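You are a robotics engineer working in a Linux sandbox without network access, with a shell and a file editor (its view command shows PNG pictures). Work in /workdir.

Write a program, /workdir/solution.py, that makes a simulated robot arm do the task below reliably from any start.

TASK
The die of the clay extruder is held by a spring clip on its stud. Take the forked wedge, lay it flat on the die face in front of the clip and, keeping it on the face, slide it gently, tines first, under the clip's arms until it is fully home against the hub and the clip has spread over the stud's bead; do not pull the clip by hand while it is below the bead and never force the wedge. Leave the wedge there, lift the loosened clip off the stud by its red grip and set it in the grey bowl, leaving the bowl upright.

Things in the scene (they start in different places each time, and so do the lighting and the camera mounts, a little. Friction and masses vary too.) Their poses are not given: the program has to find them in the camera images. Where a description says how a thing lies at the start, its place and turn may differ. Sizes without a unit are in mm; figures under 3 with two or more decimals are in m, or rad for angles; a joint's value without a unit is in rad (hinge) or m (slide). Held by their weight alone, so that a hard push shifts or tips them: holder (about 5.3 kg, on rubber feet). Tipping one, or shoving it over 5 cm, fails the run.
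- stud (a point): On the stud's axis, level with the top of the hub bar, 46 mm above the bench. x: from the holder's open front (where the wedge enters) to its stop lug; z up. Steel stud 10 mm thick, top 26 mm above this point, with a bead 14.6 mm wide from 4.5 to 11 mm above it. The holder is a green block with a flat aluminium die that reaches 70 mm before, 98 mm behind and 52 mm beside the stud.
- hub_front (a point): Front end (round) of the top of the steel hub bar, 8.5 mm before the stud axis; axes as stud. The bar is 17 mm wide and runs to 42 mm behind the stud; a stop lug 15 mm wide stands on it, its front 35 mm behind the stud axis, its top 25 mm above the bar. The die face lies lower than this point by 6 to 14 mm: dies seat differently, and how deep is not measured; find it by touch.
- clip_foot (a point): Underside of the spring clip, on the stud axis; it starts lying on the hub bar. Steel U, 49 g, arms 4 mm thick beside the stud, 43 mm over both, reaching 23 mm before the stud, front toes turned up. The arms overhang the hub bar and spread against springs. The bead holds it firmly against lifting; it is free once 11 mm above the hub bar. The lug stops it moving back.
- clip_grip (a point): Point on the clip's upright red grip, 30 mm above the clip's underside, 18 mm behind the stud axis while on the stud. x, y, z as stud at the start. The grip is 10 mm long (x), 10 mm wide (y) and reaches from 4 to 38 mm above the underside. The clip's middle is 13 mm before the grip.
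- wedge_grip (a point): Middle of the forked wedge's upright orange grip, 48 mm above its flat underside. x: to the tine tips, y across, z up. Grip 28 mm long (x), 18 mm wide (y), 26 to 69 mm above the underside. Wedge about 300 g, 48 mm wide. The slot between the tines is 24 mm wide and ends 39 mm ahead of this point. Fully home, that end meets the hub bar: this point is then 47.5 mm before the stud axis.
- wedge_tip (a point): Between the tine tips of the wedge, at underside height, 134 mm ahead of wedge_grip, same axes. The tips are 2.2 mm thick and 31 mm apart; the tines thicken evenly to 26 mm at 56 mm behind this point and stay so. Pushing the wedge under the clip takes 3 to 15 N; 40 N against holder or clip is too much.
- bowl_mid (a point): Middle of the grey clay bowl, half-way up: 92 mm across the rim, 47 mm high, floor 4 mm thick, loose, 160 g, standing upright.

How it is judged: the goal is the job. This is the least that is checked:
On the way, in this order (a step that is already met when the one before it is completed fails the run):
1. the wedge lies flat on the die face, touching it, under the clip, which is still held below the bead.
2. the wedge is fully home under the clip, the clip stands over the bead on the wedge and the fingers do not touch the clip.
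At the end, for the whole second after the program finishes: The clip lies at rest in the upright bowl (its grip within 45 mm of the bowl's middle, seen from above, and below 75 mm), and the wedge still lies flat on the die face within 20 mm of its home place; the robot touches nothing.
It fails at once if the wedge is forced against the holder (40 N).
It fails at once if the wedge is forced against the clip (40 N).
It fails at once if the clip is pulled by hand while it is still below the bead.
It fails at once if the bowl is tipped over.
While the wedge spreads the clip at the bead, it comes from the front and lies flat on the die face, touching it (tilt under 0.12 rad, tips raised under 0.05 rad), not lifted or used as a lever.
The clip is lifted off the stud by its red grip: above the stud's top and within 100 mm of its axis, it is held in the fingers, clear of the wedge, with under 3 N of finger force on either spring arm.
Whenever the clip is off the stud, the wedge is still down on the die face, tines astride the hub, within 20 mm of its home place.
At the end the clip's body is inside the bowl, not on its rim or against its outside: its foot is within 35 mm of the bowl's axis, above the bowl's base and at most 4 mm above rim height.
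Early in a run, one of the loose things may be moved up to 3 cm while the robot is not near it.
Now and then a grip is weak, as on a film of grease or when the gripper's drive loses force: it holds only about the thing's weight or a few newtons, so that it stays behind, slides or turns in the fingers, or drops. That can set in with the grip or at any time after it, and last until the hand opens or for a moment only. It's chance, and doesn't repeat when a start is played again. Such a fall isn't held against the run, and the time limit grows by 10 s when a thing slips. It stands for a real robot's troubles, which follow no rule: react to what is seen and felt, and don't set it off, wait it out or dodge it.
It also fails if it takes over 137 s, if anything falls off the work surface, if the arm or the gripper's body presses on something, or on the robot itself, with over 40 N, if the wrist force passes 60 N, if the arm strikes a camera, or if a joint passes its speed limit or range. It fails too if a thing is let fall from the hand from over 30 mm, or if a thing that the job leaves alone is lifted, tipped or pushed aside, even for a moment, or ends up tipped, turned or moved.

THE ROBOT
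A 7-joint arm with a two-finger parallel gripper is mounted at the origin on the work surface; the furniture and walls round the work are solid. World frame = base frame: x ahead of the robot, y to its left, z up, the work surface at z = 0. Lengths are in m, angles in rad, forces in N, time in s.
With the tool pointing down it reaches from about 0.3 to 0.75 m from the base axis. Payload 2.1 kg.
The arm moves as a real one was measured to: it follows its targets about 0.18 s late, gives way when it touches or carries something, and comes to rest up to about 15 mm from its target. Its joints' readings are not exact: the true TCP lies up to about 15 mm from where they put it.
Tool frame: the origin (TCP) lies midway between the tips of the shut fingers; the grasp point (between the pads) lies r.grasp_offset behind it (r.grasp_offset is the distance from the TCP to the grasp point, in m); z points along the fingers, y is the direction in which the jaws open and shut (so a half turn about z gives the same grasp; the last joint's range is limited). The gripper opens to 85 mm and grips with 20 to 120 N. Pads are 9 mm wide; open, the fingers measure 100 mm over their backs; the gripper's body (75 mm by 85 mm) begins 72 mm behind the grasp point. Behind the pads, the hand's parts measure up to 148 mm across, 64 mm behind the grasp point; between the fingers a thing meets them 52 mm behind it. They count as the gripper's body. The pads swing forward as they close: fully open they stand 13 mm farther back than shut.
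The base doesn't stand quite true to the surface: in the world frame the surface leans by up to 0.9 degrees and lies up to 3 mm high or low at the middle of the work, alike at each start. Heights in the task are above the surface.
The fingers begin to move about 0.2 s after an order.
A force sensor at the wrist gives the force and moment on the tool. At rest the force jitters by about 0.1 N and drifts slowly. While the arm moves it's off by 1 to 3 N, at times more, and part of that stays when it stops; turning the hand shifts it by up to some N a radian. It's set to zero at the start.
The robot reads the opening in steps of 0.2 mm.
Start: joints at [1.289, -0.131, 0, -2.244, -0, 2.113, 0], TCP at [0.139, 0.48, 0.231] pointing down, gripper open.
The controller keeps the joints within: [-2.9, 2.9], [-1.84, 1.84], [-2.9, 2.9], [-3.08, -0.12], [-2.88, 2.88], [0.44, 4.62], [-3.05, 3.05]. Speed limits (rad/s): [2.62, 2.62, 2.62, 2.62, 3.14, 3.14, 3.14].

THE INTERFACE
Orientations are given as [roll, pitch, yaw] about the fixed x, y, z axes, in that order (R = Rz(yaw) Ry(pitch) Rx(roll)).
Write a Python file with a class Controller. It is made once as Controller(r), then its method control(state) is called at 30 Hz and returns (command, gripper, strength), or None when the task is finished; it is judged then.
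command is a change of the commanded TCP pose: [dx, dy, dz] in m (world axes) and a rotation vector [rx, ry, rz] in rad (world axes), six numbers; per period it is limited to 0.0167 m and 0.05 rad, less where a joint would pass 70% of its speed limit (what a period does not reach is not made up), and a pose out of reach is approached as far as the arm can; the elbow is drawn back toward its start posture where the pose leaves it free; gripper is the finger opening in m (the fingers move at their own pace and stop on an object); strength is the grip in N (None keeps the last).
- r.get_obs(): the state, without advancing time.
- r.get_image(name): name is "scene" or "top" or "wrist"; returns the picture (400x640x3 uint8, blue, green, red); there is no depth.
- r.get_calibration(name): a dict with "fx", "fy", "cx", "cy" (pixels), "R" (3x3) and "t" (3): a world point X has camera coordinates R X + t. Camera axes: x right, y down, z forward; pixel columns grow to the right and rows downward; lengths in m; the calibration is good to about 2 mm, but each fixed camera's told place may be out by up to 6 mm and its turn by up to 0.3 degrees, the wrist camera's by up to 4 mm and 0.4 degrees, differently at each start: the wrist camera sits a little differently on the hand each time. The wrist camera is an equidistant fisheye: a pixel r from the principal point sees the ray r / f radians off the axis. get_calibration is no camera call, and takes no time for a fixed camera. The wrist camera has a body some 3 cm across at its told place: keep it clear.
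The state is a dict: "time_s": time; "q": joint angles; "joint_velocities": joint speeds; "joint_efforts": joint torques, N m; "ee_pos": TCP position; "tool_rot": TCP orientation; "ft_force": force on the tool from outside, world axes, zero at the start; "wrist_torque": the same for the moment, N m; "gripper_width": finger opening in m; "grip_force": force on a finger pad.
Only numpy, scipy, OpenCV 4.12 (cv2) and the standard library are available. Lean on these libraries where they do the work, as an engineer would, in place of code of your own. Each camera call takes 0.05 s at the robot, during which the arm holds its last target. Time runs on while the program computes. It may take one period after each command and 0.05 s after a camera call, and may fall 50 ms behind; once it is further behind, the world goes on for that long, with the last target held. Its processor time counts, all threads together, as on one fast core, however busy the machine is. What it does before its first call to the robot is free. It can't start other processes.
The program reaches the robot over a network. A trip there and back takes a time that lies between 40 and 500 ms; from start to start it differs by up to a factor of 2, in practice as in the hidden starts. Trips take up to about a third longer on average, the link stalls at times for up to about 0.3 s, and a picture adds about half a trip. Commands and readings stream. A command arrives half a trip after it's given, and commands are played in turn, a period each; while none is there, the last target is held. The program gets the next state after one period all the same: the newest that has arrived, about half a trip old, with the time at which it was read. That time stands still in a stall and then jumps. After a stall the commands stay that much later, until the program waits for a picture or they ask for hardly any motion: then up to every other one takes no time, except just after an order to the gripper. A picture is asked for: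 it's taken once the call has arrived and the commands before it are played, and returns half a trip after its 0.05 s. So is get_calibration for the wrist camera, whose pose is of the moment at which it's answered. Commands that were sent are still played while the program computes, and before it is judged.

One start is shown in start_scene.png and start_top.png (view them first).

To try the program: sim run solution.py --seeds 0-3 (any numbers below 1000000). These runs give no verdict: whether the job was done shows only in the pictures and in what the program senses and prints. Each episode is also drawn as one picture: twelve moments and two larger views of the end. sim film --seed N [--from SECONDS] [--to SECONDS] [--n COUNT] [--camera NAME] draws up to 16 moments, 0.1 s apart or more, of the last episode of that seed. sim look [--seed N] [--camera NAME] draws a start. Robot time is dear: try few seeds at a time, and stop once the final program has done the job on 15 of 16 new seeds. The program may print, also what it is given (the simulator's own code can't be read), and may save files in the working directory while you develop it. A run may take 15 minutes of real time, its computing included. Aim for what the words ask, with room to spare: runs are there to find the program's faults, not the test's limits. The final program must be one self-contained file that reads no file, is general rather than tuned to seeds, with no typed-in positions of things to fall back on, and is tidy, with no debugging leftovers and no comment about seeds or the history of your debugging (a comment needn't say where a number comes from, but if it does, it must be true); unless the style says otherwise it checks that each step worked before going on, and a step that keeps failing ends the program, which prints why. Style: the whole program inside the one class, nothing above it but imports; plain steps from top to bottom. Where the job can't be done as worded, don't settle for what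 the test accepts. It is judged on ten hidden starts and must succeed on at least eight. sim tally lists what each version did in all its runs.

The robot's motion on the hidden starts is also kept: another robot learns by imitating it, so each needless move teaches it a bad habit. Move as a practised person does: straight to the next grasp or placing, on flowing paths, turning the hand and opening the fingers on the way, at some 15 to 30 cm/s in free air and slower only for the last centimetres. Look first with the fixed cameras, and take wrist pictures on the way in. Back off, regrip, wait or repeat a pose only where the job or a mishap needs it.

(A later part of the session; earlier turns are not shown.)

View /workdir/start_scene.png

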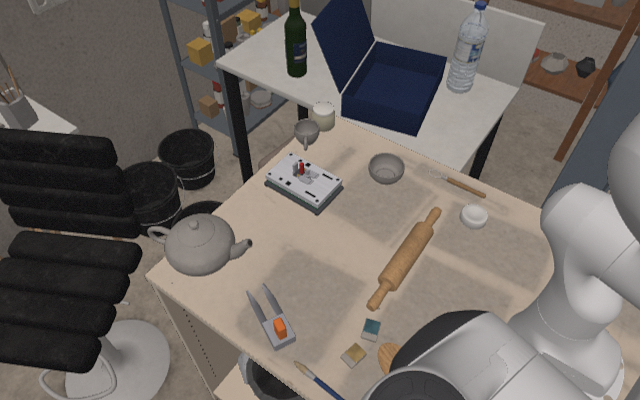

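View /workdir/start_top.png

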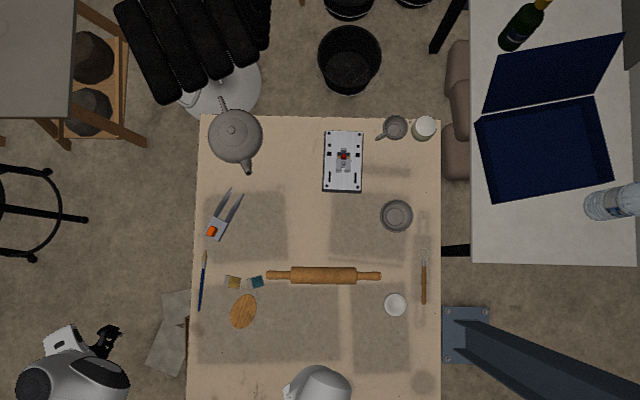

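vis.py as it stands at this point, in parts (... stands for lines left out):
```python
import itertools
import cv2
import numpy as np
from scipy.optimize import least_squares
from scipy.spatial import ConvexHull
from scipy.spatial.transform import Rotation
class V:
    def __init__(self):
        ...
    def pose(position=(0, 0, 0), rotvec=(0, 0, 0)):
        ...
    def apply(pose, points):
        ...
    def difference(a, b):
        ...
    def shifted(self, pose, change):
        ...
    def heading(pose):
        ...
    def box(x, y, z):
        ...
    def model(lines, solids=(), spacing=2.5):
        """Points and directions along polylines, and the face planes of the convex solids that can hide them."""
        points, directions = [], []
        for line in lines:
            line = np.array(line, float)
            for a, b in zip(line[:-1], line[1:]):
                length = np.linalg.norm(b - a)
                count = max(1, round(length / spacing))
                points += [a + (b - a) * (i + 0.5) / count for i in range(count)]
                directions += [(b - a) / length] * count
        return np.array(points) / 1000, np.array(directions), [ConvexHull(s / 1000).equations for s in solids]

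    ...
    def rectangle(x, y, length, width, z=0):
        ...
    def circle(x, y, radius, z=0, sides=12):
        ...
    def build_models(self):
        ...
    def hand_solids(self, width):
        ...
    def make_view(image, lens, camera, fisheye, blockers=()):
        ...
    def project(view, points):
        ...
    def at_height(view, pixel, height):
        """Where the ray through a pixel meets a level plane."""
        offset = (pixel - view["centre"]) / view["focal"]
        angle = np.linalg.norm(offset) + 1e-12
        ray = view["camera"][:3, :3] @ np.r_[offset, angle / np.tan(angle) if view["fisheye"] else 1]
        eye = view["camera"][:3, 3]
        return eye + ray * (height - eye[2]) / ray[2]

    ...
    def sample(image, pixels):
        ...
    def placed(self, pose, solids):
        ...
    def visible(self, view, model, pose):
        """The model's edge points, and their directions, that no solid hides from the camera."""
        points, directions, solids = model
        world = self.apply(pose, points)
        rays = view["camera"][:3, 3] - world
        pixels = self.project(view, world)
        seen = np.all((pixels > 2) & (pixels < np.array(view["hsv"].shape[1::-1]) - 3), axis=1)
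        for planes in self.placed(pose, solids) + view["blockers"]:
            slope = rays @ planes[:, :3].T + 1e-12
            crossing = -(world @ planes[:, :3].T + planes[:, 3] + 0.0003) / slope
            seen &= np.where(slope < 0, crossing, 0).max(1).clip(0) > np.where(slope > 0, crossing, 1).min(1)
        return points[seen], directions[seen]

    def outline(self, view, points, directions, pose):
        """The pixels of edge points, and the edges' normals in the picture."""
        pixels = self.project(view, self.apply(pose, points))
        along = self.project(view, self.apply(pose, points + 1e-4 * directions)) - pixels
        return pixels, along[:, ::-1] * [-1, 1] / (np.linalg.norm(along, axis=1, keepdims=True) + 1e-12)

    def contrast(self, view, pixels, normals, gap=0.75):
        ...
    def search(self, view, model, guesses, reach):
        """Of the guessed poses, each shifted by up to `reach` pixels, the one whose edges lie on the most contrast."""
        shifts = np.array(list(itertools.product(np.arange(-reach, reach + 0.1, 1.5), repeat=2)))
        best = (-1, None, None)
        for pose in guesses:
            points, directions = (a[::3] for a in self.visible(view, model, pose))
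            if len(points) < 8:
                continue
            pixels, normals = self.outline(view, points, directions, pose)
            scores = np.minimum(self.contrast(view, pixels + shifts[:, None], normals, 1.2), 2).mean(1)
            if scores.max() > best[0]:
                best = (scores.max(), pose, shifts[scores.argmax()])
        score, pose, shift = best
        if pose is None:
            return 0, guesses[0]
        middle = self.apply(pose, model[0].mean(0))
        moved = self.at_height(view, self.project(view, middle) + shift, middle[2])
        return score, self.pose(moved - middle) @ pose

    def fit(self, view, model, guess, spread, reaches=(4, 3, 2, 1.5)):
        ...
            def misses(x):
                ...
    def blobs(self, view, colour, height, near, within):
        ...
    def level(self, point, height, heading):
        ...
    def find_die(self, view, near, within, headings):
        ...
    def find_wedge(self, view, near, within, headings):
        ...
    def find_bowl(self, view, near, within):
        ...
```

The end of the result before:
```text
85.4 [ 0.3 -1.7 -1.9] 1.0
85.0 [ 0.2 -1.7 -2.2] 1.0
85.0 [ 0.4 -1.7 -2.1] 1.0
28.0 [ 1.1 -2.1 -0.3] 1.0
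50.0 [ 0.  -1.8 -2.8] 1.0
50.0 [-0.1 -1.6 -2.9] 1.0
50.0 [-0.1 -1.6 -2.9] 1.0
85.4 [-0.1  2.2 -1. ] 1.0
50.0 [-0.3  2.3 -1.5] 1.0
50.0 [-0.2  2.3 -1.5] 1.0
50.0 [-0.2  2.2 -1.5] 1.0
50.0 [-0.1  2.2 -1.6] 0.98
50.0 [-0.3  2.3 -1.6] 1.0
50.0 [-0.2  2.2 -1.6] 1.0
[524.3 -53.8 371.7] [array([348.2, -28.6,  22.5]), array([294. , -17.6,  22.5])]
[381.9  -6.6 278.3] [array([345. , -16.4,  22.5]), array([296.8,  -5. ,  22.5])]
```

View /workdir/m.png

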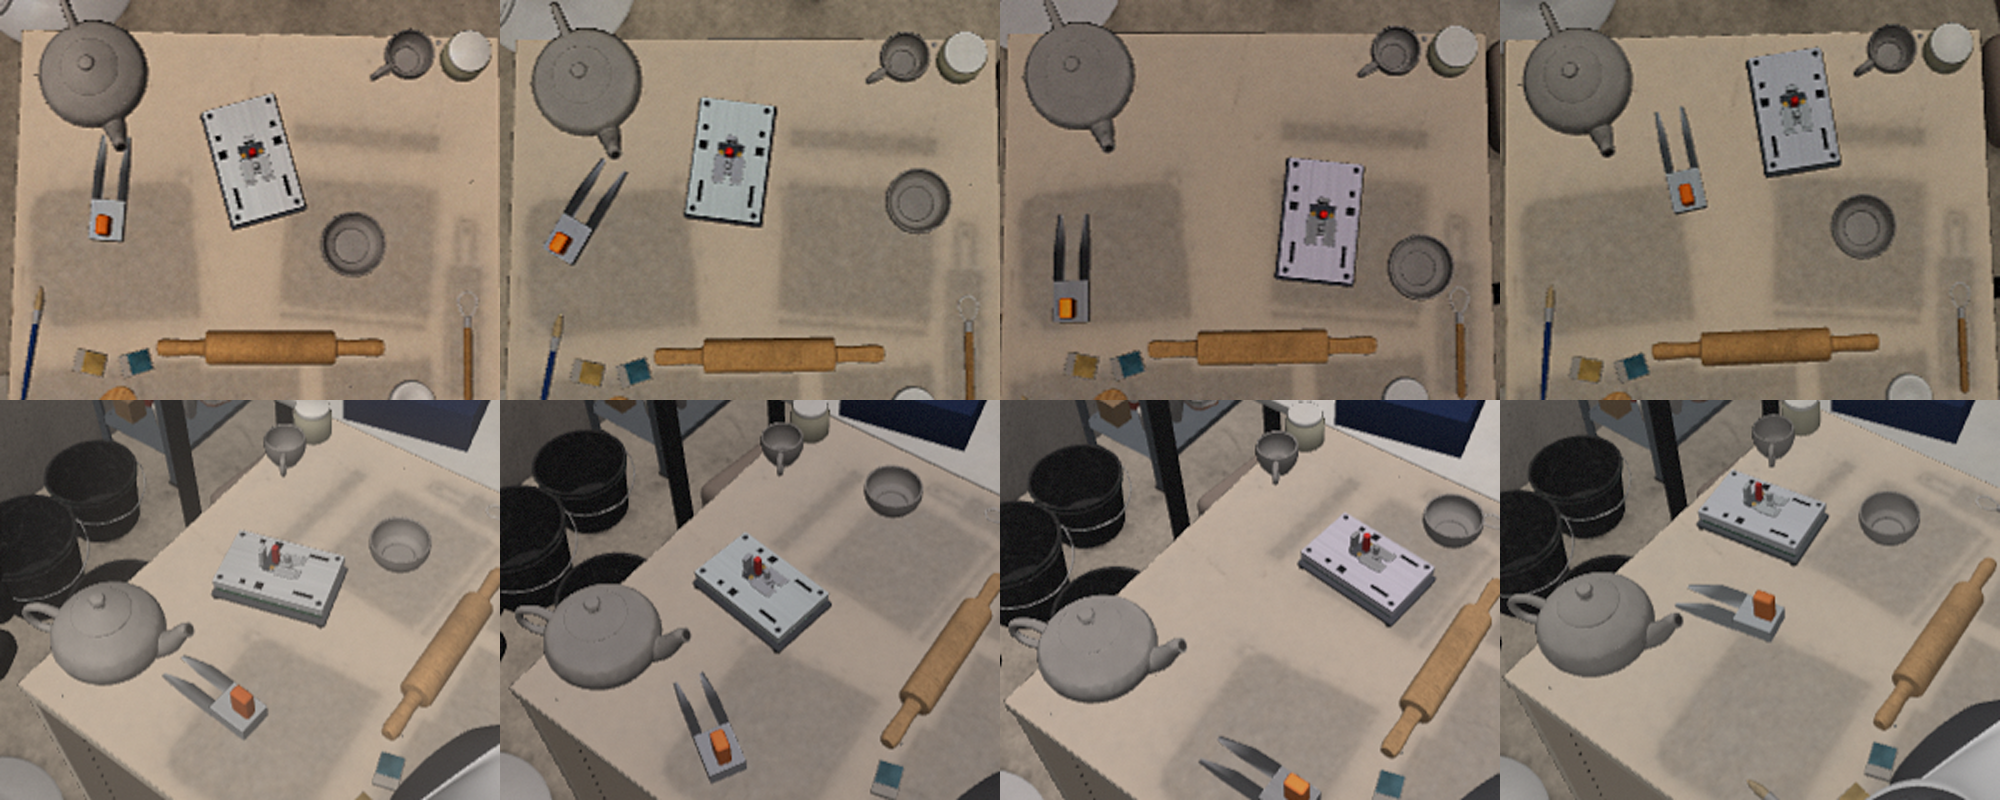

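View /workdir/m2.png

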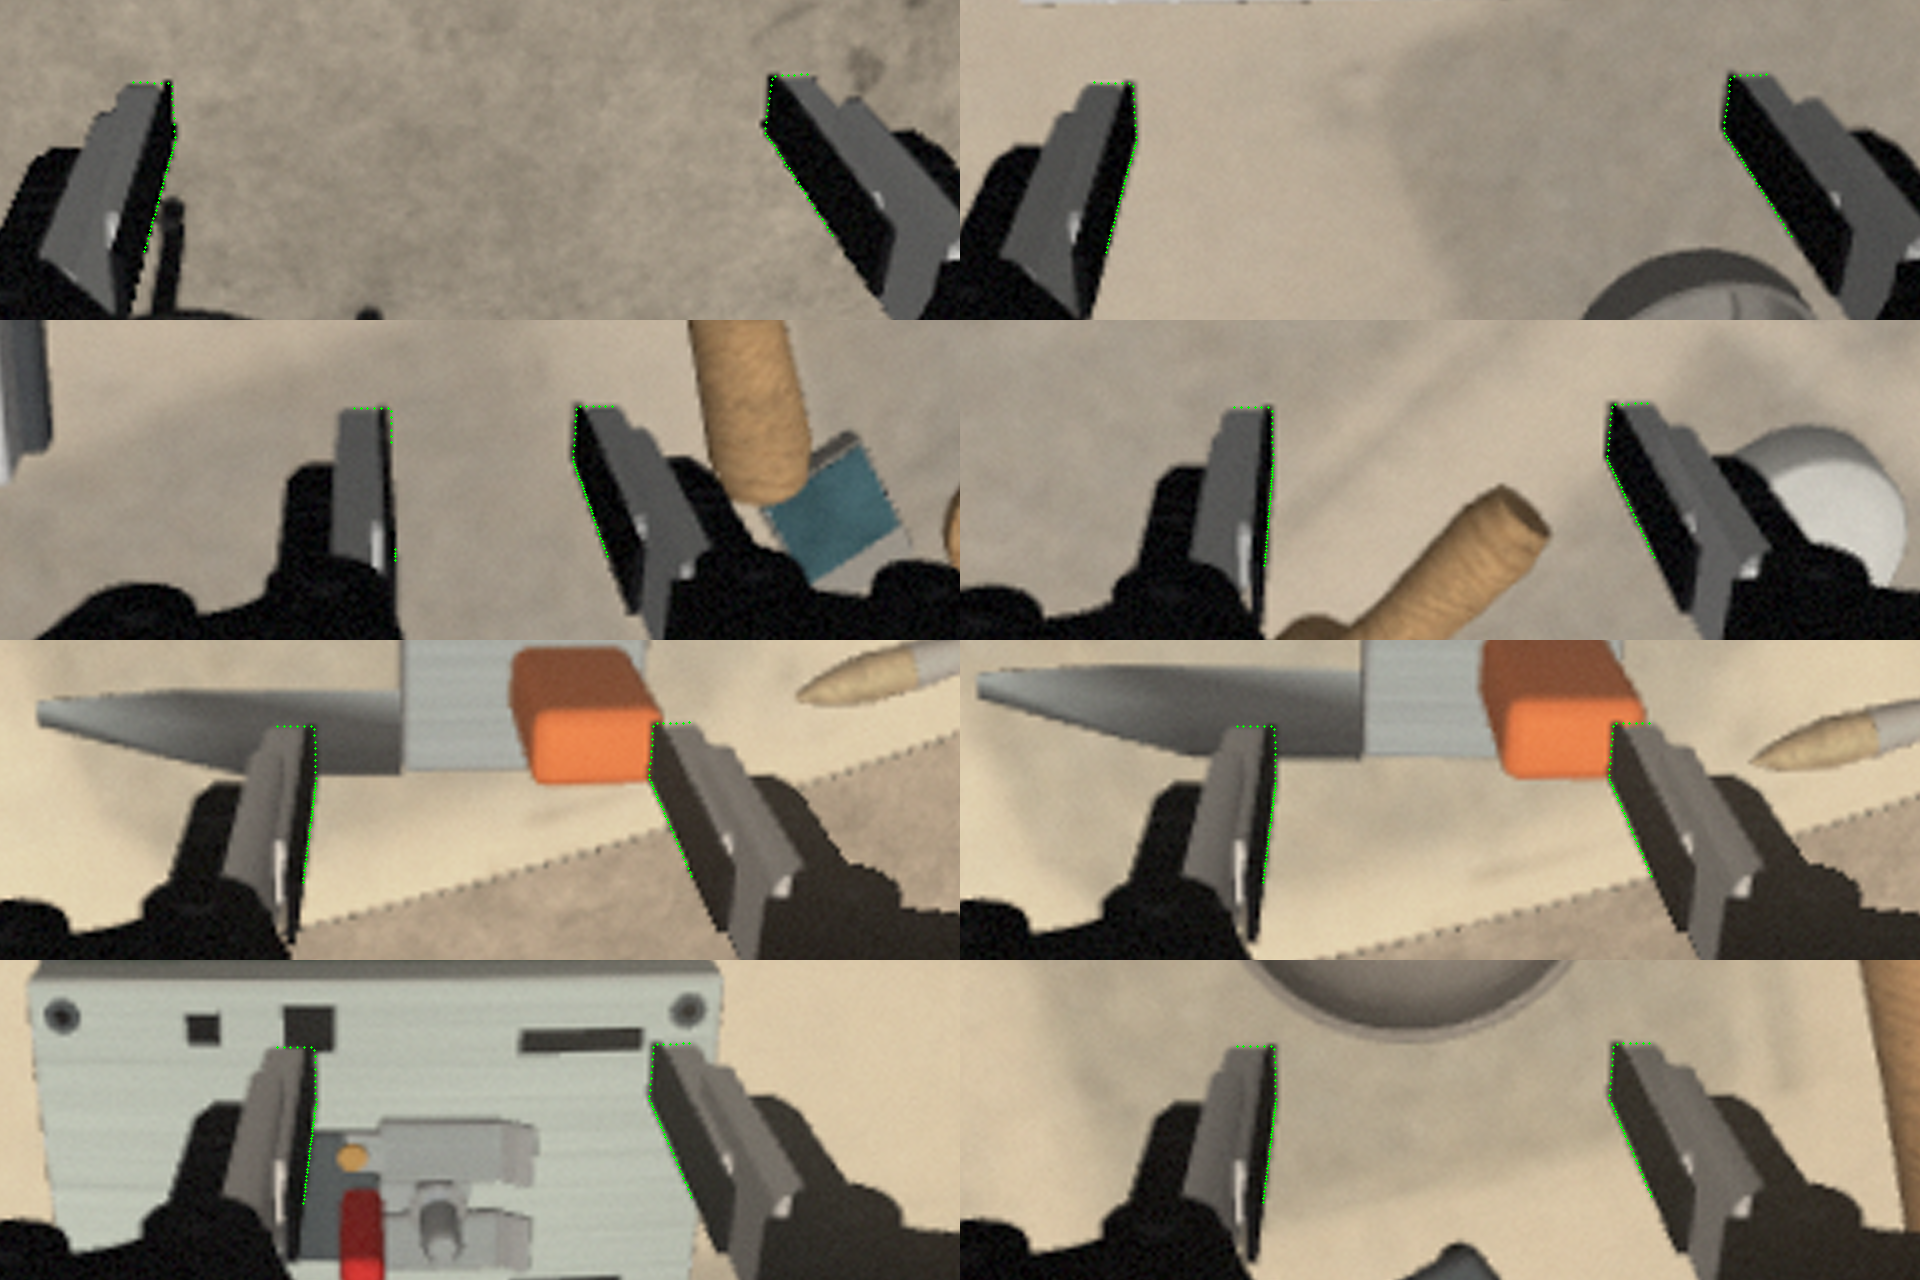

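```bash
cd /workdir; cat > solution.py <<'E'
import itertools

import cv2
import numpy as np
from scipy.optimize import least_squares
from scipy.spatial import ConvexHull
from scipy.spatial.transform import Rotation


class Controller:
    """Wedges the spring clip off the extruder's stud and sets it in the bowl.

    Poses are 4x4 matrices in the frame of the arm's readings. Both grips are taken with the jaws along the thing's
    x axis: a pad then pushes the wedge squarely, and the wrist camera sees the tines and the die from the side.
    """

    PERIOD = 1 / 30
    FAST, NEAR, SLOW = 0.27, 0.13, 0.06     # speeds in free air, near things, and for the last centimetres

    # The wedge's origin is on its underside below its grip, the die's on its face and the clip's on its underside,
    # both on the stud's axis, and the bowl's under its middle.
    TIP, HEEL, HOME, THICK = 0.134, -0.020, -0.0475, 0.026
    HUB_HEIGHT, DIE_FRONT = 0.046, -0.070
    WEDGE_HOLD, CLIP_HOLD = (0, 0, 0.042), (0.018, 0, 0.021)    # where the fingertips go
    WEDGE_WEIGHT, PRESS, PUSH_LIMIT = 3.0, 5.0, 24.0

    # The arm as a spring: its links (a, d, quarter turns of twist), stiffness, damping and joint friction.
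    LINKS = ((0, 0.333, 0), (0, 0, -1), (0, 0.316, 1), (0.0825, 0, 1), (-0.0825, 0.384, -1), (0, 0, 1), (0.088, 0, 1))
    FLANGE, TOOL = 0.107, 0.298
    FLANGE_STIFFNESS, JOINT_STIFFNESS = (400, 400, 400, 15, 15, 15), (40, 30, 50, 25, 35, 25, 10)
    FLANGE_DAMPING, JOINT_DAMPING = (37, 37, 37, 2, 2, 2), (4, 6, 5, 5, 3, 2, 1)
    FLANGE_MASS = (4, 4, 4, 0.03, 0.03, 0.03)
    JOINT_FRICTION = (0.65, 1.1, 0.65, 1.25, 0.95, 0.42, 0.52)

    def __init__(self, r):
        self.robot = r
        self.build_models()
        self.opening, self.strength = 0.085, 80
        self.offset, self.trim, self.speed, self.load = np.zeros((4, 6))
        self.steps = self.job()

    def control(self, state):
        self.read(state)
        try:
            return next(self.steps, None)
        except RuntimeError as reason:
            print("Stopped:", reason)
            return None

    # ------------------------------------------------------------------ the job

    def job(self):
        self.survey()
        yield from self.reach_over_wedge()

        for _ in range(5):
            if (yield from self.take_wedge()) and (yield from self.lay_wedge()) and (yield from self.push_wedge()):
                yield from self.leave_wedge()
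                if self.clip_is_free():
                    break
            yield from self.return_to_wedge()
        else:
            raise RuntimeError("the wedge could not be brought home under the clip")

        for _ in range(4):
            if (yield from self.take_clip()) and (yield from self.set_clip_in_bowl()):
                break
            yield from self.return_to_clip()
        else:
            raise RuntimeError("the clip could not be brought into the bowl")
        print("Done: the clip is in the bowl.")

    def survey(self):
        """Find the holder, the wedge and the bowl in the top picture."""
        self.reference = self.commanded = self.hand
        self.wrist_lens = self.robot.get_calibration("wrist")
        self.mount = np.linalg.inv(self.hand) @ self.camera_pose(self.wrist_lens)
        self.mount_checked = False
        self.top = self.look_from_top()
        in_reach = np.array([0.52, 0])
        self.die = self.find_die(self.top, in_reach, 0.35, np.arange(-1.5, 1.5, 0.06))
        self.wedge = self.find_wedge(self.top, in_reach, 0.42, np.arange(-np.pi, np.pi, 0.06))
        self.bowl = self.find_bowl(self.top, in_reach, 0.34)
        for name, pose in (("holder", self.die), ("wedge", self.wedge), ("bowl", self.bowl)):
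            if pose is None:
                raise RuntimeError(f"the {name} is not to be seen from the top camera")
        self.room = self.room_behind(self.die)
        self.room_at_wedge = self.room_behind(self.wedge)

    def reach_over_wedge(self):
        above = self.raised(self.hand_at(self.wedge, self.WEDGE_HOLD), 0.07)
        halfway = self.shifted(self.hand, self.difference(above, self.hand) / 2)
        halfway[:2, 3] *= max(1, 0.36 / np.linalg.norm(halfway[:2, 3]))      # keeps clear of the arm's own base
        self.opening = 0.055
        yield from self.move((halfway, self.FAST), (above, self.FAST))
        view = yield from self.look()
        wedge = self.find_wedge(view, self.wedge[:3, 3], 0.08, self.heading(self.wedge) + np.arange(-0.6, 0.6, 0.03))
        if wedge is None:
            raise RuntimeError("the wedge is not to be seen from above it")
        self.wedge, self.bench = wedge, wedge[2, 3]

    def take_wedge(self):
        hold = self.hand_at(self.wedge, self.WEDGE_HOLD)
        held = yield from self.grasp(hold, 0.042, 0.028)
        self.in_hand = np.linalg.inv(self.hand) @ self.wedge
        self.in_hand[1, 3] = 0       # the jaws centre the grip
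        return held

    def lay_wedge(self):
        """Carry the wedge to the holder's front, look at both, and lower it until it is felt on the die."""
        front = self.level(self.apply(self.die, [-0.05 - self.TIP, 0, 0]), self.bench + 0.07, self.heading(self.die))
        # Draw it back as it rises, where there is room: its tines may lie under something.
        behind = -self.apply(np.linalg.inv(self.wedge), front[:3, 3])[0]
        back = np.clip(min(behind, self.room_at_wedge + self.HEEL - 0.045), 0, 0.05)
        clear = self.raised(self.wedge @ self.pose([-back, 0, 0]), 0.025)
        aloft = self.raised(clear, 0.04)
        self.load = self.wedge_load(self.wedge)
        path = (self.holding(clear), self.NEAR), (self.holding(aloft), self.FAST), (self.holding(front), self.FAST)
        if not (yield from self.move(*path, until=self.lost_wedge, each=self.bear_wedge)):
            return self.mishap("the wedge slipped out on the way")

        view = yield from self.look()
        if not self.measure_wedge_and_die(view):
            return self.mishap("the wedge does not sit right in the fingers")

        start = -0.031 - self.TIP
        laid = self.holding(self.sliding_pose(start))
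        path = (self.raised(laid, 0.018), self.NEAR), (self.raised(laid, 0.006), self.SLOW), (self.raised(laid, -0.02), 0.02)
        free = self.force[2]
        touching = lambda: self.force[2] > free + 2.5 and self.hand[2, 3] < laid[2, 3] + 0.008
        if (yield from self.move(*path, until=lambda: touching() or self.lost_wedge(), trim=True)) or self.lost_wedge():
            return self.mishap("the wedge did not come down on the die")
        self.die = self.raised(self.die, self.apply(self.hand @ self.in_hand, [self.TIP, 0, 0])[2]
                               - self.apply(self.sliding_pose(start), [self.TIP, 0, 0])[2])
        return True

    def push_wedge(self):
        """Slide the wedge along the die, lightly pressed onto it, until it stops at the hub."""
        along = self.die[:3, 0]
        goal, speed, push, recent = self.progress(), 0, 0, []
        unloaded = self.force @ along
        self.restart_at(self.holding(self.sliding_pose(goal)))
        while True:
            now = self.progress()
            push += 0.35 * (unloaded - self.force @ along - push)
            recent = (recent + [(self.state["time_s"], now)])[-10:]
            stalled = recent[-1][0] - recent[0][0] > 0.2 and now - recent[0][1] < 0.0005
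            home = now > self.HOME - 0.004
            if self.lost_wedge() or push > self.PUSH_LIMIT or goal > self.HOME + 0.11 or (home and stalled and push > 10):
                break
            careful = now < -self.room - self.HEEL or now > self.HOME - 0.02 or push > 16
            speed += np.clip((0.025 if careful else 0.04) - speed, -0.004, 0.004)
            goal += speed * self.PERIOD
            place = min(goal, now + 0.4 * speed)
            # The arm's spring gives the push; its give in the other directions is made up for.
            wedge = self.sliding_pose(place)
            support = self.apply(wedge, [(max(self.DIE_FRONT - place, self.HEEL) + self.TIP) / 2, 0, 0])
            thrust = self.wrench(-max(push, 0) * along, self.apply(wedge, [0.08, 0, 0.012]))
            self.load = self.wedge_load(wedge) + self.wrench([0, 0, self.PRESS], support) + thrust
            lead = goal - place + along @ (self.compliance() @ thrust)[:3]
            self.add_trim(self.holding(self.sliding_pose(now)), ignore=(along, self.die[:3, 2]))
            yield self.command(self.holding(wedge), extra=np.r_[lead * along, 0, 0, 0], least_speed=np.r_[speed * along, 0, 0, 0])
        self.wedge = self.hand @ self.in_hand
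        yield from self.relax()
        return home or self.mishap(f"the wedge stopped {1000 * (self.HOME - now):.0f} mm short, at {push:.0f} N")

    def leave_wedge(self):
        """Let go of the wedge and move over the clip's grip."""
        yield from self.release(0.042)
        self.clip = self.die @ self.pose([0, 0, self.THICK])
        above = self.raised(self.hand_at(self.clip, self.CLIP_HOLD), 0.04)
        yield from self.move((self.raised(self.hand, 0.048), self.NEAR), (above, self.NEAR))
        self.opening = 0.028
        self.view = yield from self.look()

    def clip_is_free(self):
        """Whether the last picture shows the wedge flat and home, and the clip standing on it above the bead."""
        die, found = self.locate(self.view, self.die_model, [self.die], [0.005] * 3 + [0.02] * 3)
        if found < 0.4:
            raise RuntimeError("the die is not to be seen from above it")
        self.die = die
        wedge, found = self.locate(self.view, self.wedge_model, [die @ self.pose([self.HOME - x, 0, 0]) for x in (0, 0.01, 0.02)],
                                   [0.005, 0.003, 0.002, 0.01, 0.02, 0.05])
        off = self.difference(np.linalg.inv(die) @ wedge, self.pose([self.HOME, 0, 0]))
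        if found < 0.35 or off[0] < -0.003 or np.linalg.norm(off[3:5]) > 0.06:
            return self.mishap("the wedge is not seen to be home")
        self.wedge = wedge
        self.clip, found = self.locate(self.view, self.clip_model, [die @ self.pose([0, 0, self.THICK])],
                                       [0.002, 0.002, 0.002, 0.02, 0.02, 0.05], reach=4.5)
        if found < 0.4:
            return self.mishap("the clip is not seen to stand on the wedge")
        return True

    def take_clip(self):
        return (yield from self.grasp(self.hand_at(self.clip, self.CLIP_HOLD), 0.028, 0.010))

    def set_clip_in_bowl(self):
        """Lift the clip straight off, carry it over the bowl, look, lower it until it touches and let go."""
        lifted = self.raised(self.hand, 0.065)
        over = lambda height: self.hand_at(self.level(self.bowl[:3, 3], height, self.heading(self.clip)), (0.013, 0, self.CLIP_HOLD[2]))
        above = over(self.bench + 0.075)
        across = self.shifted(lifted, self.difference(over(lifted[2, 3] - self.CLIP_HOLD[2]), lifted) * 0.6)
        path = (self.raised(self.hand, 0.022), self.SLOW), (lifted, self.NEAR), (across, self.FAST), (above, self.FAST)
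        if not (yield from self.move(*path, until=self.lost_clip)):
            return self.mishap("the clip slipped out")

        view = yield from self.look()
        bowl = self.find_bowl(view, self.bowl[:3, 3], 0.05, self.bench)
        if bowl is None:
            raise RuntimeError("the bowl is not to be seen from above it")
        self.bowl = bowl
        floor = bowl[2, 3] + 0.004
        free = self.force[2]
        touching = lambda: self.force[2] > free + 2.5 and self.hand[2, 3] < floor + self.CLIP_HOLD[2] + 0.025
        yield from self.move((over(floor + 0.055), self.NEAR), (over(floor + 0.018), self.NEAR), (over(floor - 0.006), 0.035),
                             until=touching)
        yield from self.relax()
        yield from self.release(0.028)
        yield from self.move((self.raised(self.hand, 0.075), self.NEAR))
        self.view = yield from self.look()
        return bool(self.blobs(self.view, "red", floor + 0.025, bowl[:3, 3], 0.04)) or self.mishap("the clip is not in the bowl")

    # ------------------------------------------------------------------ after a mishap

    @staticmethod
    def mishap(what):
        print("Mishap:", what)
        return False

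    def return_to_wedge(self):
        raise RuntimeError("no recovery yet")
        yield

    def return_to_clip(self):
        raise RuntimeError("no recovery yet")
        yield

    # ------------------------------------------------------------------ holding things

    def hand_at(self, thing, point):
        """The hand pointing down at a point of a thing, with its jaws along the thing's x axis."""
        return thing @ self.pose(point, [np.pi / np.sqrt(2), np.pi / np.sqrt(2), 0])

    def holding(self, wedge):
        return wedge @ np.linalg.inv(self.in_hand)

    def progress(self):
        return self.apply(np.linalg.inv(self.die) @ self.hand, self.in_hand[:3, 3])[0]

    def sliding_pose(self, place):
        """The wedge on the die at a place along it. It lies flat, unless its heel has to clear something behind."""
        overlap = -(place + self.HEEL) - self.room
        rise = np.interp(overlap, [-0.005, 0.008, 0.02], [0.032, 0.045, 0.05]) - (self.HUB_HEIGHT - self.depth)
        pitch = max(0.008, rise / (self.TIP - self.HEEL))
        return self.die @ self.pose([place + self.TIP, 0, 0], [0, pitch, 0]) @ self.pose([-self.TIP, 0, 0])

    def wrench(self, force, point):
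        return np.r_[force, np.cross(point - self.reference[:3, 3], force)]

    def wedge_load(self, wedge):
        return self.wrench([0, 0, -self.WEDGE_WEIGHT], self.apply(wedge, [0.03, 0, 0.015]))

    def bear_wedge(self):
        self.load = self.wedge_load(self.reference @ self.in_hand)

    def lost_wedge(self):
        return self.state["gripper_width"] < 0.015

    def lost_clip(self):
        return self.state["gripper_width"] < 0.005

    def grasp(self, hold, height, size):
        """Come down on a grip from a height along its axis, close, and tell whether something of its size is held."""
        yield from self.move((hold @ self.pose([0, 0, -height]), self.NEAR), (hold, self.SLOW * 1.3))
        yield from self.settle(hold)
        self.opening = 0
        yield from self.wait(2, until=lambda: self.state["grip_force"] > 0.5 * self.strength or self.state["gripper_width"] < 0.003)
        return abs(self.state["gripper_width"] - size) < 0.004 or self.mishap("the fingers did not close on the grip")

    def release(self, opening):
        self.opening = opening
        yield from self.wait(1.5, until=lambda: self.state["gripper_width"] > opening - 0.008)

    # ------------------------------------------------------------------ moving the arm

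    def read(self, state):
        self.state, self.force = state, state["ft_force"]
        self.hand = self.pose(state["ee_pos"], Rotation.from_euler("xyz", state["tool_rot"]).as_rotvec())
        frame, origins, axes = np.eye(4), [], []
        for (a, d, twist), angle in zip(self.LINKS, state["q"]):
            frame = frame @ self.pose([a, 0, 0], [twist * np.pi / 2, 0, 0]) @ self.pose([0, 0, d], [0, 0, angle])
            origins.append(frame[:3, 3])
            axes.append(frame[:3, 2])
        self.flange_jacobian, self.jacobian = (
            np.c_[np.cross(axes, self.apply(frame, [0, 0, length]) - origins), axes].T for length in (self.FLANGE, self.TOOL))
        self.give = self.jacobian @ np.linalg.inv(self.at_joints(self.FLANGE_STIFFNESS, self.JOINT_STIFFNESS))

    def at_joints(self, at_flange, at_joints):
        return self.flange_jacobian.T @ np.diag(at_flange) @ self.flange_jacobian + np.diag(at_joints)

    def compliance(self):
        return self.give @ self.jacobian.T

    def command(self, reference, extra=0, least_speed=None):
        """One period's order: the reference pose, plus what the arm's spring needs against friction, lag and load."""
        speed = self.difference(reference, self.reference) / self.PERIOD if least_speed is None else least_speed
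        inverse = np.linalg.pinv(self.jacobian)
        rates = inverse @ speed
        torques = (self.JOINT_FRICTION * np.tanh(rates / 0.008) - self.jacobian.T @ self.load
                   + self.at_joints(self.FLANGE_DAMPING, self.JOINT_DAMPING) @ rates
                   + self.at_joints(self.FLANGE_MASS, np.zeros(7)) @ inverse @ (speed - self.speed) / self.PERIOD)
        self.reference, self.speed = reference, speed
        self.offset = self.offset + 0.5 * (self.give @ torques + self.trim + extra - self.offset)
        step = self.difference(self.shifted(reference, self.offset), self.commanded)
        step /= max(1, np.linalg.norm(step[:3]) / 0.014, np.linalg.norm(step[3:]) / 0.045)
        self.commanded = self.shifted(self.commanded, step)
        return step, self.opening, self.strength

    def restart_at(self, reference):
        """Take a new reference pose without a jump in the orders."""
        self.reference, self.speed = reference, np.zeros(6)
        self.offset = self.difference(self.commanded, reference)

    def add_trim(self, wanted, ignore=()):
        """Slowly take out what is left of the arm's error, except along some directions."""
        error = self.difference(wanted, self.hand)
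        for direction in ignore:
            error[:3] -= direction * (direction @ error[:3])
        limit = np.repeat([0.006, 0.03], 3)
        self.trim = np.clip(self.trim + 0.8 * self.PERIOD * error, -limit, limit)

    def move(self, *legs, until=lambda: False, each=lambda: None, trim=False):
        """Flow through (pose, speed) legs with rounded corners. Returns False if `until` ended the move early."""
        self.restart_at(self.hand)
        start = self.reference
        corners = np.array([np.zeros(6)] + [self.difference(pose, start) for pose, _ in legs])
        lengths = np.linalg.norm(np.diff(corners, axis=0) * np.repeat([1, 0.25], 3), axis=1)
        times = np.r_[0, np.cumsum(lengths / [speed for _, speed in legs] + 1e-6)]
        window = np.hanning(17)[1:-1]
        ticks = np.arange(1 - len(window), times[-1] / self.PERIOD + len(window)) * self.PERIOD
        path = np.transpose([np.convolve(np.interp(ticks, times, c), window / window.sum(), "valid") for c in corners.T])
        for change in path[1:]:
            if until():
                return False
            each()
            yield self.command(self.shifted(start, change))
        return True

    def wait(self, seconds, until=lambda: False):
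        for _ in range(round(seconds / self.PERIOD)):
            if until():
                return
            yield self.command(self.reference)

    def settle(self, goal):
        """Wait for the readings to arrive at the goal, and make up for it if they stop short."""
        for _ in range(3):
            error = lambda: np.linalg.norm(self.difference(goal, self.hand) * [1, 1, 0.6, 0.06, 0.06, 0.06])
            yield from self.wait(0.7, until=lambda: error() < 0.0025)
            if error() < 0.003:
                return
            self.trim = self.trim + 0.5 * self.difference(goal, self.hand)
            yield from self.move((goal, self.SLOW))

    def relax(self):
        """Take the load off the arm's spring, so that the hand stays put when the fingers open."""
        self.restart_at(self.hand)
        offset, self.load, self.trim = self.offset, np.zeros(6), np.zeros(6)
        for share in np.linspace(1, 0, 10):
            yield self.command(self.reference, extra=share * offset)

    # ------------------------------------------------------------------ taking pictures

    @staticmethod
    def camera_pose(calibration):
        return np.linalg.inv(np.r_[np.c_[calibration["R"], calibration["t"]], [[0, 0, 0, 1]]])

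    def look_from_top(self):
        lens = self.robot.get_calibration("top")
        return self.make_view(self.robot.get_image("top"), lens, self.camera_pose(lens), False)

    def look(self):
        """A wrist picture with the hand at rest. The first one also corrects the camera's mount by the fingertips."""
        yield from self.wait(0.1)
        image = self.robot.get_image("wrist")
        self.read(self.robot.get_obs())
        half = 500 * self.state["gripper_width"]
        tips = self.pose([0, 0, np.sqrt(57 ** 2 - (half - 6) ** 2) / 1000 - 0.0567])     # the pads swing back as they open
        if not self.mount_checked:
            lines = [[(-4.5, s * (half + 6), 0), (-4.5, s * half, 0), (4.5, s * half, 0), (4.5, s * half, -30)] for s in (1, -1)]
            view = self.make_view(image, self.wrist_lens, self.mount, True)
            seen, found = self.locate(view, self.model(lines, spacing=1), [tips], [0.003] * 3 + [1e-5] * 3)
            if found > 0.7:
                self.mount, self.mount_checked = tips @ np.linalg.inv(seen) @ self.mount, True
        parts = [self.box((-5, 5), (s * half, s * (half + 9)), (-45, 0)) for s in (1, -1)]
        parts.append(self.box((-16, 16), (-half - 45, half + 45), (-120, -42)))
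        return self.make_view(image, self.wrist_lens, self.hand @ self.mount, True, self.placed(self.hand @ tips, self.model([], parts)[2]))

    @staticmethod
    def make_view(image, lens, camera, fisheye, blockers=()):
        smooth = cv2.GaussianBlur(np.sqrt(image.astype(np.float32) + 4), (0, 0), 0.7)
        return {"hsv": cv2.cvtColor(image, cv2.COLOR_BGR2HSV), "smooth": smooth, "camera": camera, "fisheye": fisheye,
                "focal": np.array([lens["fx"], lens["fy"]]), "centre": np.array([lens["cx"], lens["cy"]]), "blockers": list(blockers)}

    # ------------------------------------------------------------------ finding the things

    def find_die(self, view, near, within, headings):
        guesses = [self.level(point, self.HUB_HEIGHT - 0.01, heading) @ self.pose([-self.CLIP_HOLD[0], 0, 0])
                   for point in self.blobs(view, "red", 0.07, near, within)[:3] for heading in headings]
        die, found = self.locate(view, self.die_model, guesses, [0.01] * 3 + [0.03, 0.03, 0.05])
        return die if found > 0.5 else None

    def find_wedge(self, view, near, within, headings):
        guesses = [self.level(point, 0, heading) for point in self.blobs(view, "orange", 0.055, near, within)[:2] for heading in headings]
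        wedge, found = self.locate(view, self.wedge_model, guesses, [0.01] * 3 + [0.012, 0.012, 0.05])
        return wedge if found > 0.45 else None

    def find_bowl(self, view, near, within, bench=0):
        """The bowl is a ring of its rim's size that is darker than the even bench around it."""
        step, margin = 0.002, 28
        axis = np.arange(-within - margin * step, within + margin * step, step)
        grid = np.stack(np.meshgrid(near[0] + axis, near[1] + axis, [bench + 0.047], indexing="ij"), -1)[:, :, 0]
        red = self.sample(view["smooth"], self.project(view, grid))[..., 2]
        size, score = len(axis) - 2 * margin, 0
        for angle in np.linspace(0, 2 * np.pi, 40, endpoint=False):
            corners = margin + np.round(np.outer([0.041, 0.050, 0.056], [np.cos(angle), np.sin(angle)]) / step).astype(int)
            inside, outside, beyond = (red[i:i + size, j:j + size] for i, j in corners)
            score = score + (np.clip(outside - inside, -1, 1) - 0.7 * np.clip(abs(outside - beyond), 0, 1)) / 40
        i, j = np.unravel_index(score.argmax(), score.shape)
        bowl, found = self.locate(view, self.bowl_model, [self.level(grid[i + margin, j + margin], bench, 0)], [0.005] * 3 + [1e-4] * 3, 1.5)
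        return bowl if found > 0.5 else None

    def room_behind(self, thing):
        """How far behind a thing's origin a wedge-wide lane is free of wooden tools and the bowl, in the top picture."""
        back, side = np.meshgrid(np.arange(0.025, 0.25, 0.001), np.linspace(-0.027, 0.027, 19), indexing="ij")
        lane = self.apply(thing, np.stack([-back, side, 0 * back], -1))
        lane[..., 2] = 0.025
        hue, saturation, value = np.moveaxis(self.sample(self.top["hsv"], self.project(self.top, lane)), 2, 0)
        wood = ((hue > 10) & (hue < 23) & (saturation > 115) & (value > 50)).astype(np.uint8)
        blocked = cv2.morphologyEx(wood, cv2.MORPH_OPEN, np.ones((15, 3))) > 0
        blocked |= np.linalg.norm(lane[..., :2] - self.bowl[:2, 3], axis=-1) < 0.046
        return back[blocked].min(initial=0.25)

    def measure_wedge_and_die(self, view):
        """How the wedge sits in the fingers, where the die is, and how deep it seats below the hub."""
        guess = self.hand @ self.in_hand
        wedge, found = self.locate(view, self.wedge_model, [guess @ self.pose([0, 0, 0.042], [a, 0, 0]) @ self.pose([0, 0, -0.042])
                                                            for a in np.arange(-0.3, 0.31, 0.1)],
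                                   [0.001, 0.004, 0.004, 0.05, 0.01, 0.02])
        view["blockers"] += self.placed(wedge, self.wedge_model[2])
        die = self.find_die(view, self.die[:3, 3], 0.09, self.heading(self.die) + np.arange(-0.15, 0.16, 0.03))
        if die is None:
            raise RuntimeError("the die is not to be seen from the holder's front")
        clip, _ = self.locate(view, self.clip_model, [die @ self.pose([0, 0, z]) for z in np.arange(0.005, 0.0151, 0.002)],
                              [0.0005, 0.0005, 0.004, 1e-4, 1e-4, 0.02], reach=0)
        self.die, self.depth = die, np.clip(self.apply(np.linalg.inv(die), clip[:3, 3])[2], 0.006, 0.014)
        self.in_hand = np.linalg.inv(self.hand) @ wedge
        return found > 0.4

    def blobs(self, view, colour, height, near, within):
        """Middles of the red or orange patches, put at a height, that lie near a point; the largest first."""
        hue, saturation, value = np.moveaxis(view["hsv"].astype(int), 2, 0)
        if colour == "red":
            mask = ((hue + 8) % 180 <= 11) & (saturation > 150) & (value > 50)
        else:
            mask = (hue >= 6) & (hue <= 19) & (saturation > np.where(hue < 14, 150, 185)) & (value > 50)
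        _, _, stats, middles = cv2.connectedComponentsWithStats(mask.astype(np.uint8))
        order = [i for i in np.argsort(-stats[:, 4]) if i and stats[i, 4] >= (25 if view["fisheye"] else 3)]
        points = [self.at_height(view, middles[i], height) for i in order[:40]]
        return [p for p in points if np.linalg.norm(p[:2] - near[:2]) < within]

    # ------------------------------------------------------------------ fitting edge models to a picture

    def locate(self, view, model, guesses, spread, reach=7.5):
        """The pose of a model near the best of some guesses, and the share of its edges that were found there.

        `spread` is how far it may lie from the guess, along and about its own axes; `reach` is a search range in pixels.
        """
        if not view["fisheye"]:      # the top picture is too coarse for height and tilt
            spread, reach = np.multiply(spread, [1, 1, 0.01, 0.01, 0.01, 1]), 1.5
        guess = self.best_guess(view, model, guesses, reach)
        if guess is None:
            return None, 0
        change, found = np.zeros(6), 0
        posed = lambda x: guess @ self.pose(*np.split(x * spread, 2))
        for span in (4, 3, 2, 1.5) if view["fisheye"] else (2, 1.5):
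            points, directions = self.visible(view, model, posed(change))
            if len(points) < 12:
                return guess, 0
            pixels, normals = self.outline(view, points, directions, posed(change))
            steps = np.arange(-span, span + 0.01, 0.125)
            contrast = self.contrast(view, pixels[:, None] + steps[:, None] * normals[:, None], normals[:, None], 0.75)
            peak = (contrast * np.exp(-0.3 * (steps / span) ** 2)).argmax(1)
            weight = np.clip(contrast[np.arange(len(peak)), peak] - 0.25, 0, 1) * (peak > 0) * (peak < len(steps) - 1)
            edges = pixels + steps[peak, None] * normals
            misses = lambda x: ((self.project(view, self.apply(posed(x), points)) - edges) * normals).sum(1)
            change = least_squares(lambda x: np.r_[weight * misses(x), x], change, loss="soft_l1", f_scale=span / 4, max_nfev=4).x
            found = np.mean((weight > 0.1) & (abs(misses(change)) < 1))
        return posed(change), found

    def best_guess(self, view, model, guesses, reach):
        """Of the guessed poses, each shifted by up to `reach` pixels, the one whose edges lie on the most contrast."""
        shifts = np.array(list(itertools.product(np.arange(-reach, reach + 0.1, 1.5), repeat=2)))
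        best_score, best = -1, None
        for pose in guesses:
            points, directions = self.visible(view, (model[0][::3], model[1][::3], model[2]), pose)
            if len(points) >= 8:
                pixels, normals = self.outline(view, points, directions, pose)
                scores = np.minimum(self.contrast(view, pixels + shifts[:, None], normals, 1.2), 2).mean(1)
                if scores.max() > best_score:
                    best_score, best, shift = scores.max(), pose, shifts[scores.argmax()]
        if best is None:
            return None
        middle = self.apply(best, model[0].mean(0))
        return self.pose(self.at_height(view, self.project(view, middle) + shift, middle[2]) - middle) @ best

    def visible(self, view, model, pose):
        """The model's edge points, and their directions, that no solid hides from the camera."""
        points, directions, solids = model
        world = self.apply(pose, points)
        rays = view["camera"][:3, 3] - world
        pixels = self.project(view, world)
        seen = np.all((pixels > 2) & (pixels < np.array(view["hsv"].shape[1::-1]) - 3), axis=1)
        for planes in self.placed(pose, solids) + view["blockers"]:
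            slope = rays @ planes[:, :3].T + 1e-12
            crossing = -(world @ planes[:, :3].T + planes[:, 3] + 0.0003) / slope
            seen &= np.where(slope < 0, crossing, 0).max(1) > np.where(slope > 0, crossing, 1).min(1)
        return points[seen], directions[seen]

    def outline(self, view, points, directions, pose):
        """The pixels of edge points, and the edges' normals in the picture."""
        pixels = self.project(view, self.apply(pose, points))
        along = self.project(view, self.apply(pose, points + 1e-4 * directions)) - pixels
        return pixels, along[:, ::-1] * [-1, 1] / (np.linalg.norm(along, axis=1, keepdims=True) + 1e-12)

    def contrast(self, view, pixels, normals, gap):
        step = self.sample(view["smooth"], pixels + gap * normals) - self.sample(view["smooth"], pixels - gap * normals)
        return np.linalg.norm(step, axis=-1)

    @staticmethod
    def sample(image, pixels):
        return cv2.remap(image, pixels.astype(np.float32), None, cv2.INTER_LINEAR, borderMode=cv2.BORDER_REPLICATE)

    @staticmethod
    def project(view, points):
        local = (points - view["camera"][:3, 3]) @ view["camera"][:3, :3]
        radius = np.hypot(local[..., 0], local[..., 1]) + 1e-12
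        scale = np.arctan2(radius, local[..., 2]) / radius if view["fisheye"] else 1 / local[..., 2]
        return local[..., :2] * scale[..., None] * view["focal"] + view["centre"]

    @staticmethod
    def at_height(view, pixel, height):
        """Where the ray through a pixel meets a level plane."""
        offset = (pixel - view["centre"]) / view["focal"]
        angle = np.linalg.norm(offset) + 1e-12
        ray = view["camera"][:3, :3] @ np.r_[offset, angle / np.tan(angle) if view["fisheye"] else 1]
        eye = view["camera"][:3, 3]
        return eye + ray * (height - eye[2]) / ray[2]

    # ------------------------------------------------------------------ edge models (sizes in mm)

    def build_models(self):
        lines = [self.rectangle(14, 0, 0, 168, 104)]
        for s in (1, -1):       # the die's screws and openings
            lines += [self.circle(90, 44 * s, 0, 4.5), self.circle(-62, 44 * s, 0, 4.5), self.rectangle(30, 40.5 * s, 0, 12, 12),
                      self.rectangle(56, 40.5 * s, 0, 8, 8), self.rectangle(-36, 36.5 * s, 0, 30, 6)]
        self.die_model = self.model(lines)

        lines = [self.rectangle(9.5, 0, 26, 59, 48), self.rectangle(0, 0, 68.5, 27, 17), [(-20, 24, 0), (-20, -24, 0)]]
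        solids = [self.box((-20, 39), (-24, 24), (0, 26)), self.box((-13.5, 13.5), (-8.5, 8.5), (26, 68.5))]
        for s in (1, -1):       # the wedge's tines
            top = [(39, 24 * s, 26), (78, 24 * s, 26), (134, 20.5 * s, 2.2), (134, 15.5 * s, 2.2), (78, 12 * s, 26), (39, 12 * s, 26)]
            under = [(39, 24 * s, 0), (98, 24 * s, 0), (134, 20.5 * s, 0), (134, 15.5 * s, 0), (98, 12 * s, 0), (39, 12 * s, 0)]
            lines += [top, [(-20, 24 * s, 0)] + under] + [[(x, 8 * s, 26), (x, 8 * s, 66)] for x in (-14, 14)]
            solids.append(np.array(top + under, float))
        self.wedge_model = self.model(lines, solids)

        lines = [self.rectangle(18, 0, 37.5, 9, 9)] + [[(x, y, 7), (x, y, 36)] for x in (13.4, 22.6) for y in (-4.6, 4.6)]
        self.clip_model = self.model(lines, [self.box((13.4, 22.6), (-4.6, 4.6), (4, 37.5))], spacing=1)

        self.bowl_model = self.model([self.circle(0, 0, 47, 46, 48)], spacing=3)

    @staticmethod
    def model(lines, solids=(), spacing=2.5):
        """Points and directions along polylines, and the face planes of the convex solids that can hide them."""
        points, directions = [], []
        for line in map(np.array, lines):
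            for a, b in zip(line[:-1], line[1:]):
                length = np.linalg.norm(b - a)
                count = max(1, round(length / spacing))
                points += [a + (b - a) * (i + 0.5) / count for i in range(count)]
                directions += [(b - a) / length] * count
        return np.array(points) / 1000, np.array(directions), [ConvexHull(solid / 1000).equations for solid in solids]

    @staticmethod
    def placed(pose, solids):
        return [planes @ np.linalg.inv(pose) for planes in solids]

    @staticmethod
    def box(x, y, z):
        return np.array(list(itertools.product(x, y, z)), float)

    @staticmethod
    def rectangle(x, y, z, length, width):
        return [(x + i * length / 2, y + j * width / 2, z) for i, j in ((1, 1), (1, -1), (-1, -1), (-1, 1), (1, 1))]

    @staticmethod
    def circle(x, y, z, radius, sides=12):
        return [(x + radius * np.cos(a), y + radius * np.sin(a), z) for a in np.linspace(0, 2 * np.pi, sides + 1)]

    # ------------------------------------------------------------------ poses

    @staticmethod
    def pose(position=(0, 0, 0), rotvec=(0, 0, 0)):
        matrix = np.eye(4)
        matrix[:3, :3] = cv2.Rodrigues(np.array(rotvec, float))[0]
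        matrix[:3, 3] = position
        return matrix

    def level(self, point, height, heading):
        return self.pose([point[0], point[1], height], [0, 0, heading])

    def raised(self, pose, height):
        return self.pose([0, 0, height]) @ pose

    def shifted(self, pose, change):
        """A pose moved by a shift and turned in place by a rotation vector, both in world axes."""
        result = self.pose(rotvec=change[3:]) @ pose
        result[:3, 3] = pose[:3, 3] + change[:3]
        return result

    @staticmethod
    def difference(a, b):
        """The change that `shifted` needs to take pose b to pose a."""
        return np.r_[a[:3, 3] - b[:3, 3], Rotation.from_matrix(a[:3, :3] @ b[:3, :3].T).as_rotvec()]

    @staticmethod
    def apply(pose, points):
        return np.asarray(points) @ pose[:3, :3].T + pose[:3, 3]

    @staticmethod
    def heading(pose):
        return np.arctan2(pose[1, 0], pose[0, 0])
E
cat > wrap.txt <<'E'


Base = Controller
import pickle, os, traceback, hashlib, time
class Controller(Base):
    """development wrapper: logs only"""
    def __init__(s, r):
        s.L=[]; s.V=[]; s.F=[]; s.phase=''; s.id=None
        np.set_printoptions(precision=1,suppress=True,linewidth=200)
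        for n in 'reach_over_wedge take_wedge lay_wedge push_wedge leave_wedge take_clip set_clip_in_bowl return_to_wedge return_to_clip settle relax'.split():
            def mk(n,f):
                def g(*a,**k):
                    if n not in('settle','relax'): print(f"[{s.state['time_s']:.1f}] {n}")
                    old=s.phase; s.phase=n
                    if n=='settle': t=s.state['time_s']
                    x=yield from f(*a,**k)
                    if n=='settle': print('   settle %.2f s'%(s.state['time_s']-t),s.difference(a[0],s.hand)*1e3)
                    s.phase=old
                    return x
                return g
            setattr(s,n,mk(n,getattr(s,n)))
        Base.__init__(s,r)
    def make_view(s,image,*a):
        v=Base.make_view(image,*a); v['image']=image; v['t']=s.state['time_s']; v['hand']=s.hand; v['st']=s.state; s.V.append(v); return v
    def locate(s,view,model,*a,**k):
        T,f=Base.locate(s,view,model,*a,**k)
        name=[n for n in('die','wedge','clip','bowl') if getattr(s,n+'_model') is model]; name=name[0] if name else 'fingers'
        if T is not None:
            rel=np.linalg.inv(s.die)@T if name in('clip','wedge') and s.phase=='' and view['fisheye'] else T
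            print('   ',name,np.r_[rel[:3,3],Rotation.from_matrix(rel[:3,:3]).as_euler('xyz')]*1e3,'%.2f'%f)
            s.F.append(([i for i,v in enumerate(s.V) if v is view][0],name,T,f,s.project(view,s.apply(T,s.visible(view,model,T)[0]))))
        return T,f
    def control(s,st):
        try: c=Base.control(s,st)
        except Exception: traceback.print_exc(); print(traceback.format_exc()); c=None
        if c is None or st['time_s']>135:
            s.id='%.0f_%.0f'%tuple(s.F[0][2][:2,3]*1e3)
            print('log',s.id,'room',getattr(s,'room',0),'depth',getattr(s,'depth',0),'t',st['time_s'])
            pickle.dump((s.L,[{k:x for k,x in v.items() if k not in('hsv','smooth')} for v in s.V],s.F),open(f'd/r_{s.id}.pk','wb')); return None
        s.L.append(dict(st=st,ref=s.reference,cmd=s.commanded,hand=s.hand,phase=s.phase,open=s.opening,die=s.die,inh=getattr(s,'in_hand',None),trim=s.trim))
        return c
E
cat > go.sh <<'E'
cat solution.py wrap.txt > dev.py; sim run dev.py --seeds $1
E
cat > show.py <<'E'
import pickle,sys,numpy as np,cv2
L,V,F=pickle.load(open(f'd/r_{sys.argv[1]}.pk','rb'));out=[]
for i,v in enumerate(V):
    fs=[f for f in F if f[0]==i]
    if not v['fisheye'] and i==0 or (fs and fs[0][1]=='fingers'):continue
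    z=2.5;o=cv2.resize(v['image'],None,fx=z,fy=z,interpolation=cv2.INTER_CUBIC)
    for f in fs:
        for u in f[4]: cv2.circle(o,tuple(np.round((u+.5)*z-.5).astype(int)),1,(0,255,0),-1)
    out.append(cv2.putText(o[250:850,100:1100].copy() if v['fisheye'] else cv2.resize(o,(1000,600)),'%.1f'%v['t'],(5,30),0,1,(0,0,255),2))
if len(out)%2: out.append(out[0]*0)
cv2.imwrite('m.png',np.vstack([np.hstack(out[i:i+2]) for i in range(0,len(out),2)]))
E
cat > tr.py <<'E'
import pickle,sys,numpy as np
from solution import *
np.set_printoptions(precision=1,suppress=True,linewidth=220,formatter={'float':lambda x:'%6.1f'%x})
L,V,F=pickle.load(open(f'd/r_{sys.argv[1]}.pk','rb'));a,b=float(sys.argv[2]),float(sys.argv[3]);n=int(sys.argv[4]) if len(sys.argv)>4 else 5
C=Controller;e=lambda T:np.r_[T[:3,3],Rotation.from_matrix(T[:3,:3]).as_euler('xyz')]*1e3
for i,l in list(enumerate(L))[::n]:
    st=l['st']
    if a<=st['time_s']<=b:
        D=np.linalg.inv(l['die']);inh=l['inh'] if l['inh'] is not None else np.linalg.inv(C.pose([0,0,0],[2.2214,2.2214,0]))
        print('%5.2f %-8s'%(st['time_s'],l['phase'][:8]),'act',e(D@l['hand']@inh),'ref',e(D@l['ref']@inh),'F',D[:3,:3]@st['ft_force'],'w %.1f g %.0f'%(st['gripper_width']*1e3,st['grip_force']))
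E
sh go.sh 0
```

```text
seed 0: ran (18.72 s, 0.26 s of it while the program computed)
  peaks (forces smoothed over 0.04 s; joint_speed as a share of its limit): {'wrist_N': 27.21, 'joint_speed': 0.41}
  printed:
        die [ 531.6   23.    36.    -0.     0.  -295.7] 0.97
        wedge [ 400.6 -213.5   -0.    -0.     0.   707.3] 0.88
        bowl [475.5 240.1  -0.    0.    0.   -0. ] 1.00
    [0.0] reach_over_wedge
        fingers [-0.1 -1.5 -7.  -0.   0.  -0. ] 1.00
        wedge [ 413.4 -206.9    2.2  -15.7  -25.1  683.5] 0.81
    [4.9] take_wedge
       settle 1.47 s [-1.1 -0.1  3.3  0.2 -3.7 -4.1]
    [8.6] lay_wedge
        wedge [ 357.9   79.3   78.7    6.6  -11.7 -309.8] 0.80
        die [ 539.6   16.9   41.3   -9.2  -24.8 -301.2] 0.97
        clip [537.7  11.7  54.3 -15.3 -21.6 -38.9] 0.93
    [13.3] push_wedge
    Mishap: the wedge stopped 63 mm short, at 24 N
    [17.0] return_to_wedge
    Stopped: no recovery yet
    log 532_23 room 0.19300000000000014 depth 0.012919507884086204 t 17.0417
seed 0 drawn, picture: /workdir/pics/film_5_0.png
1 run
```

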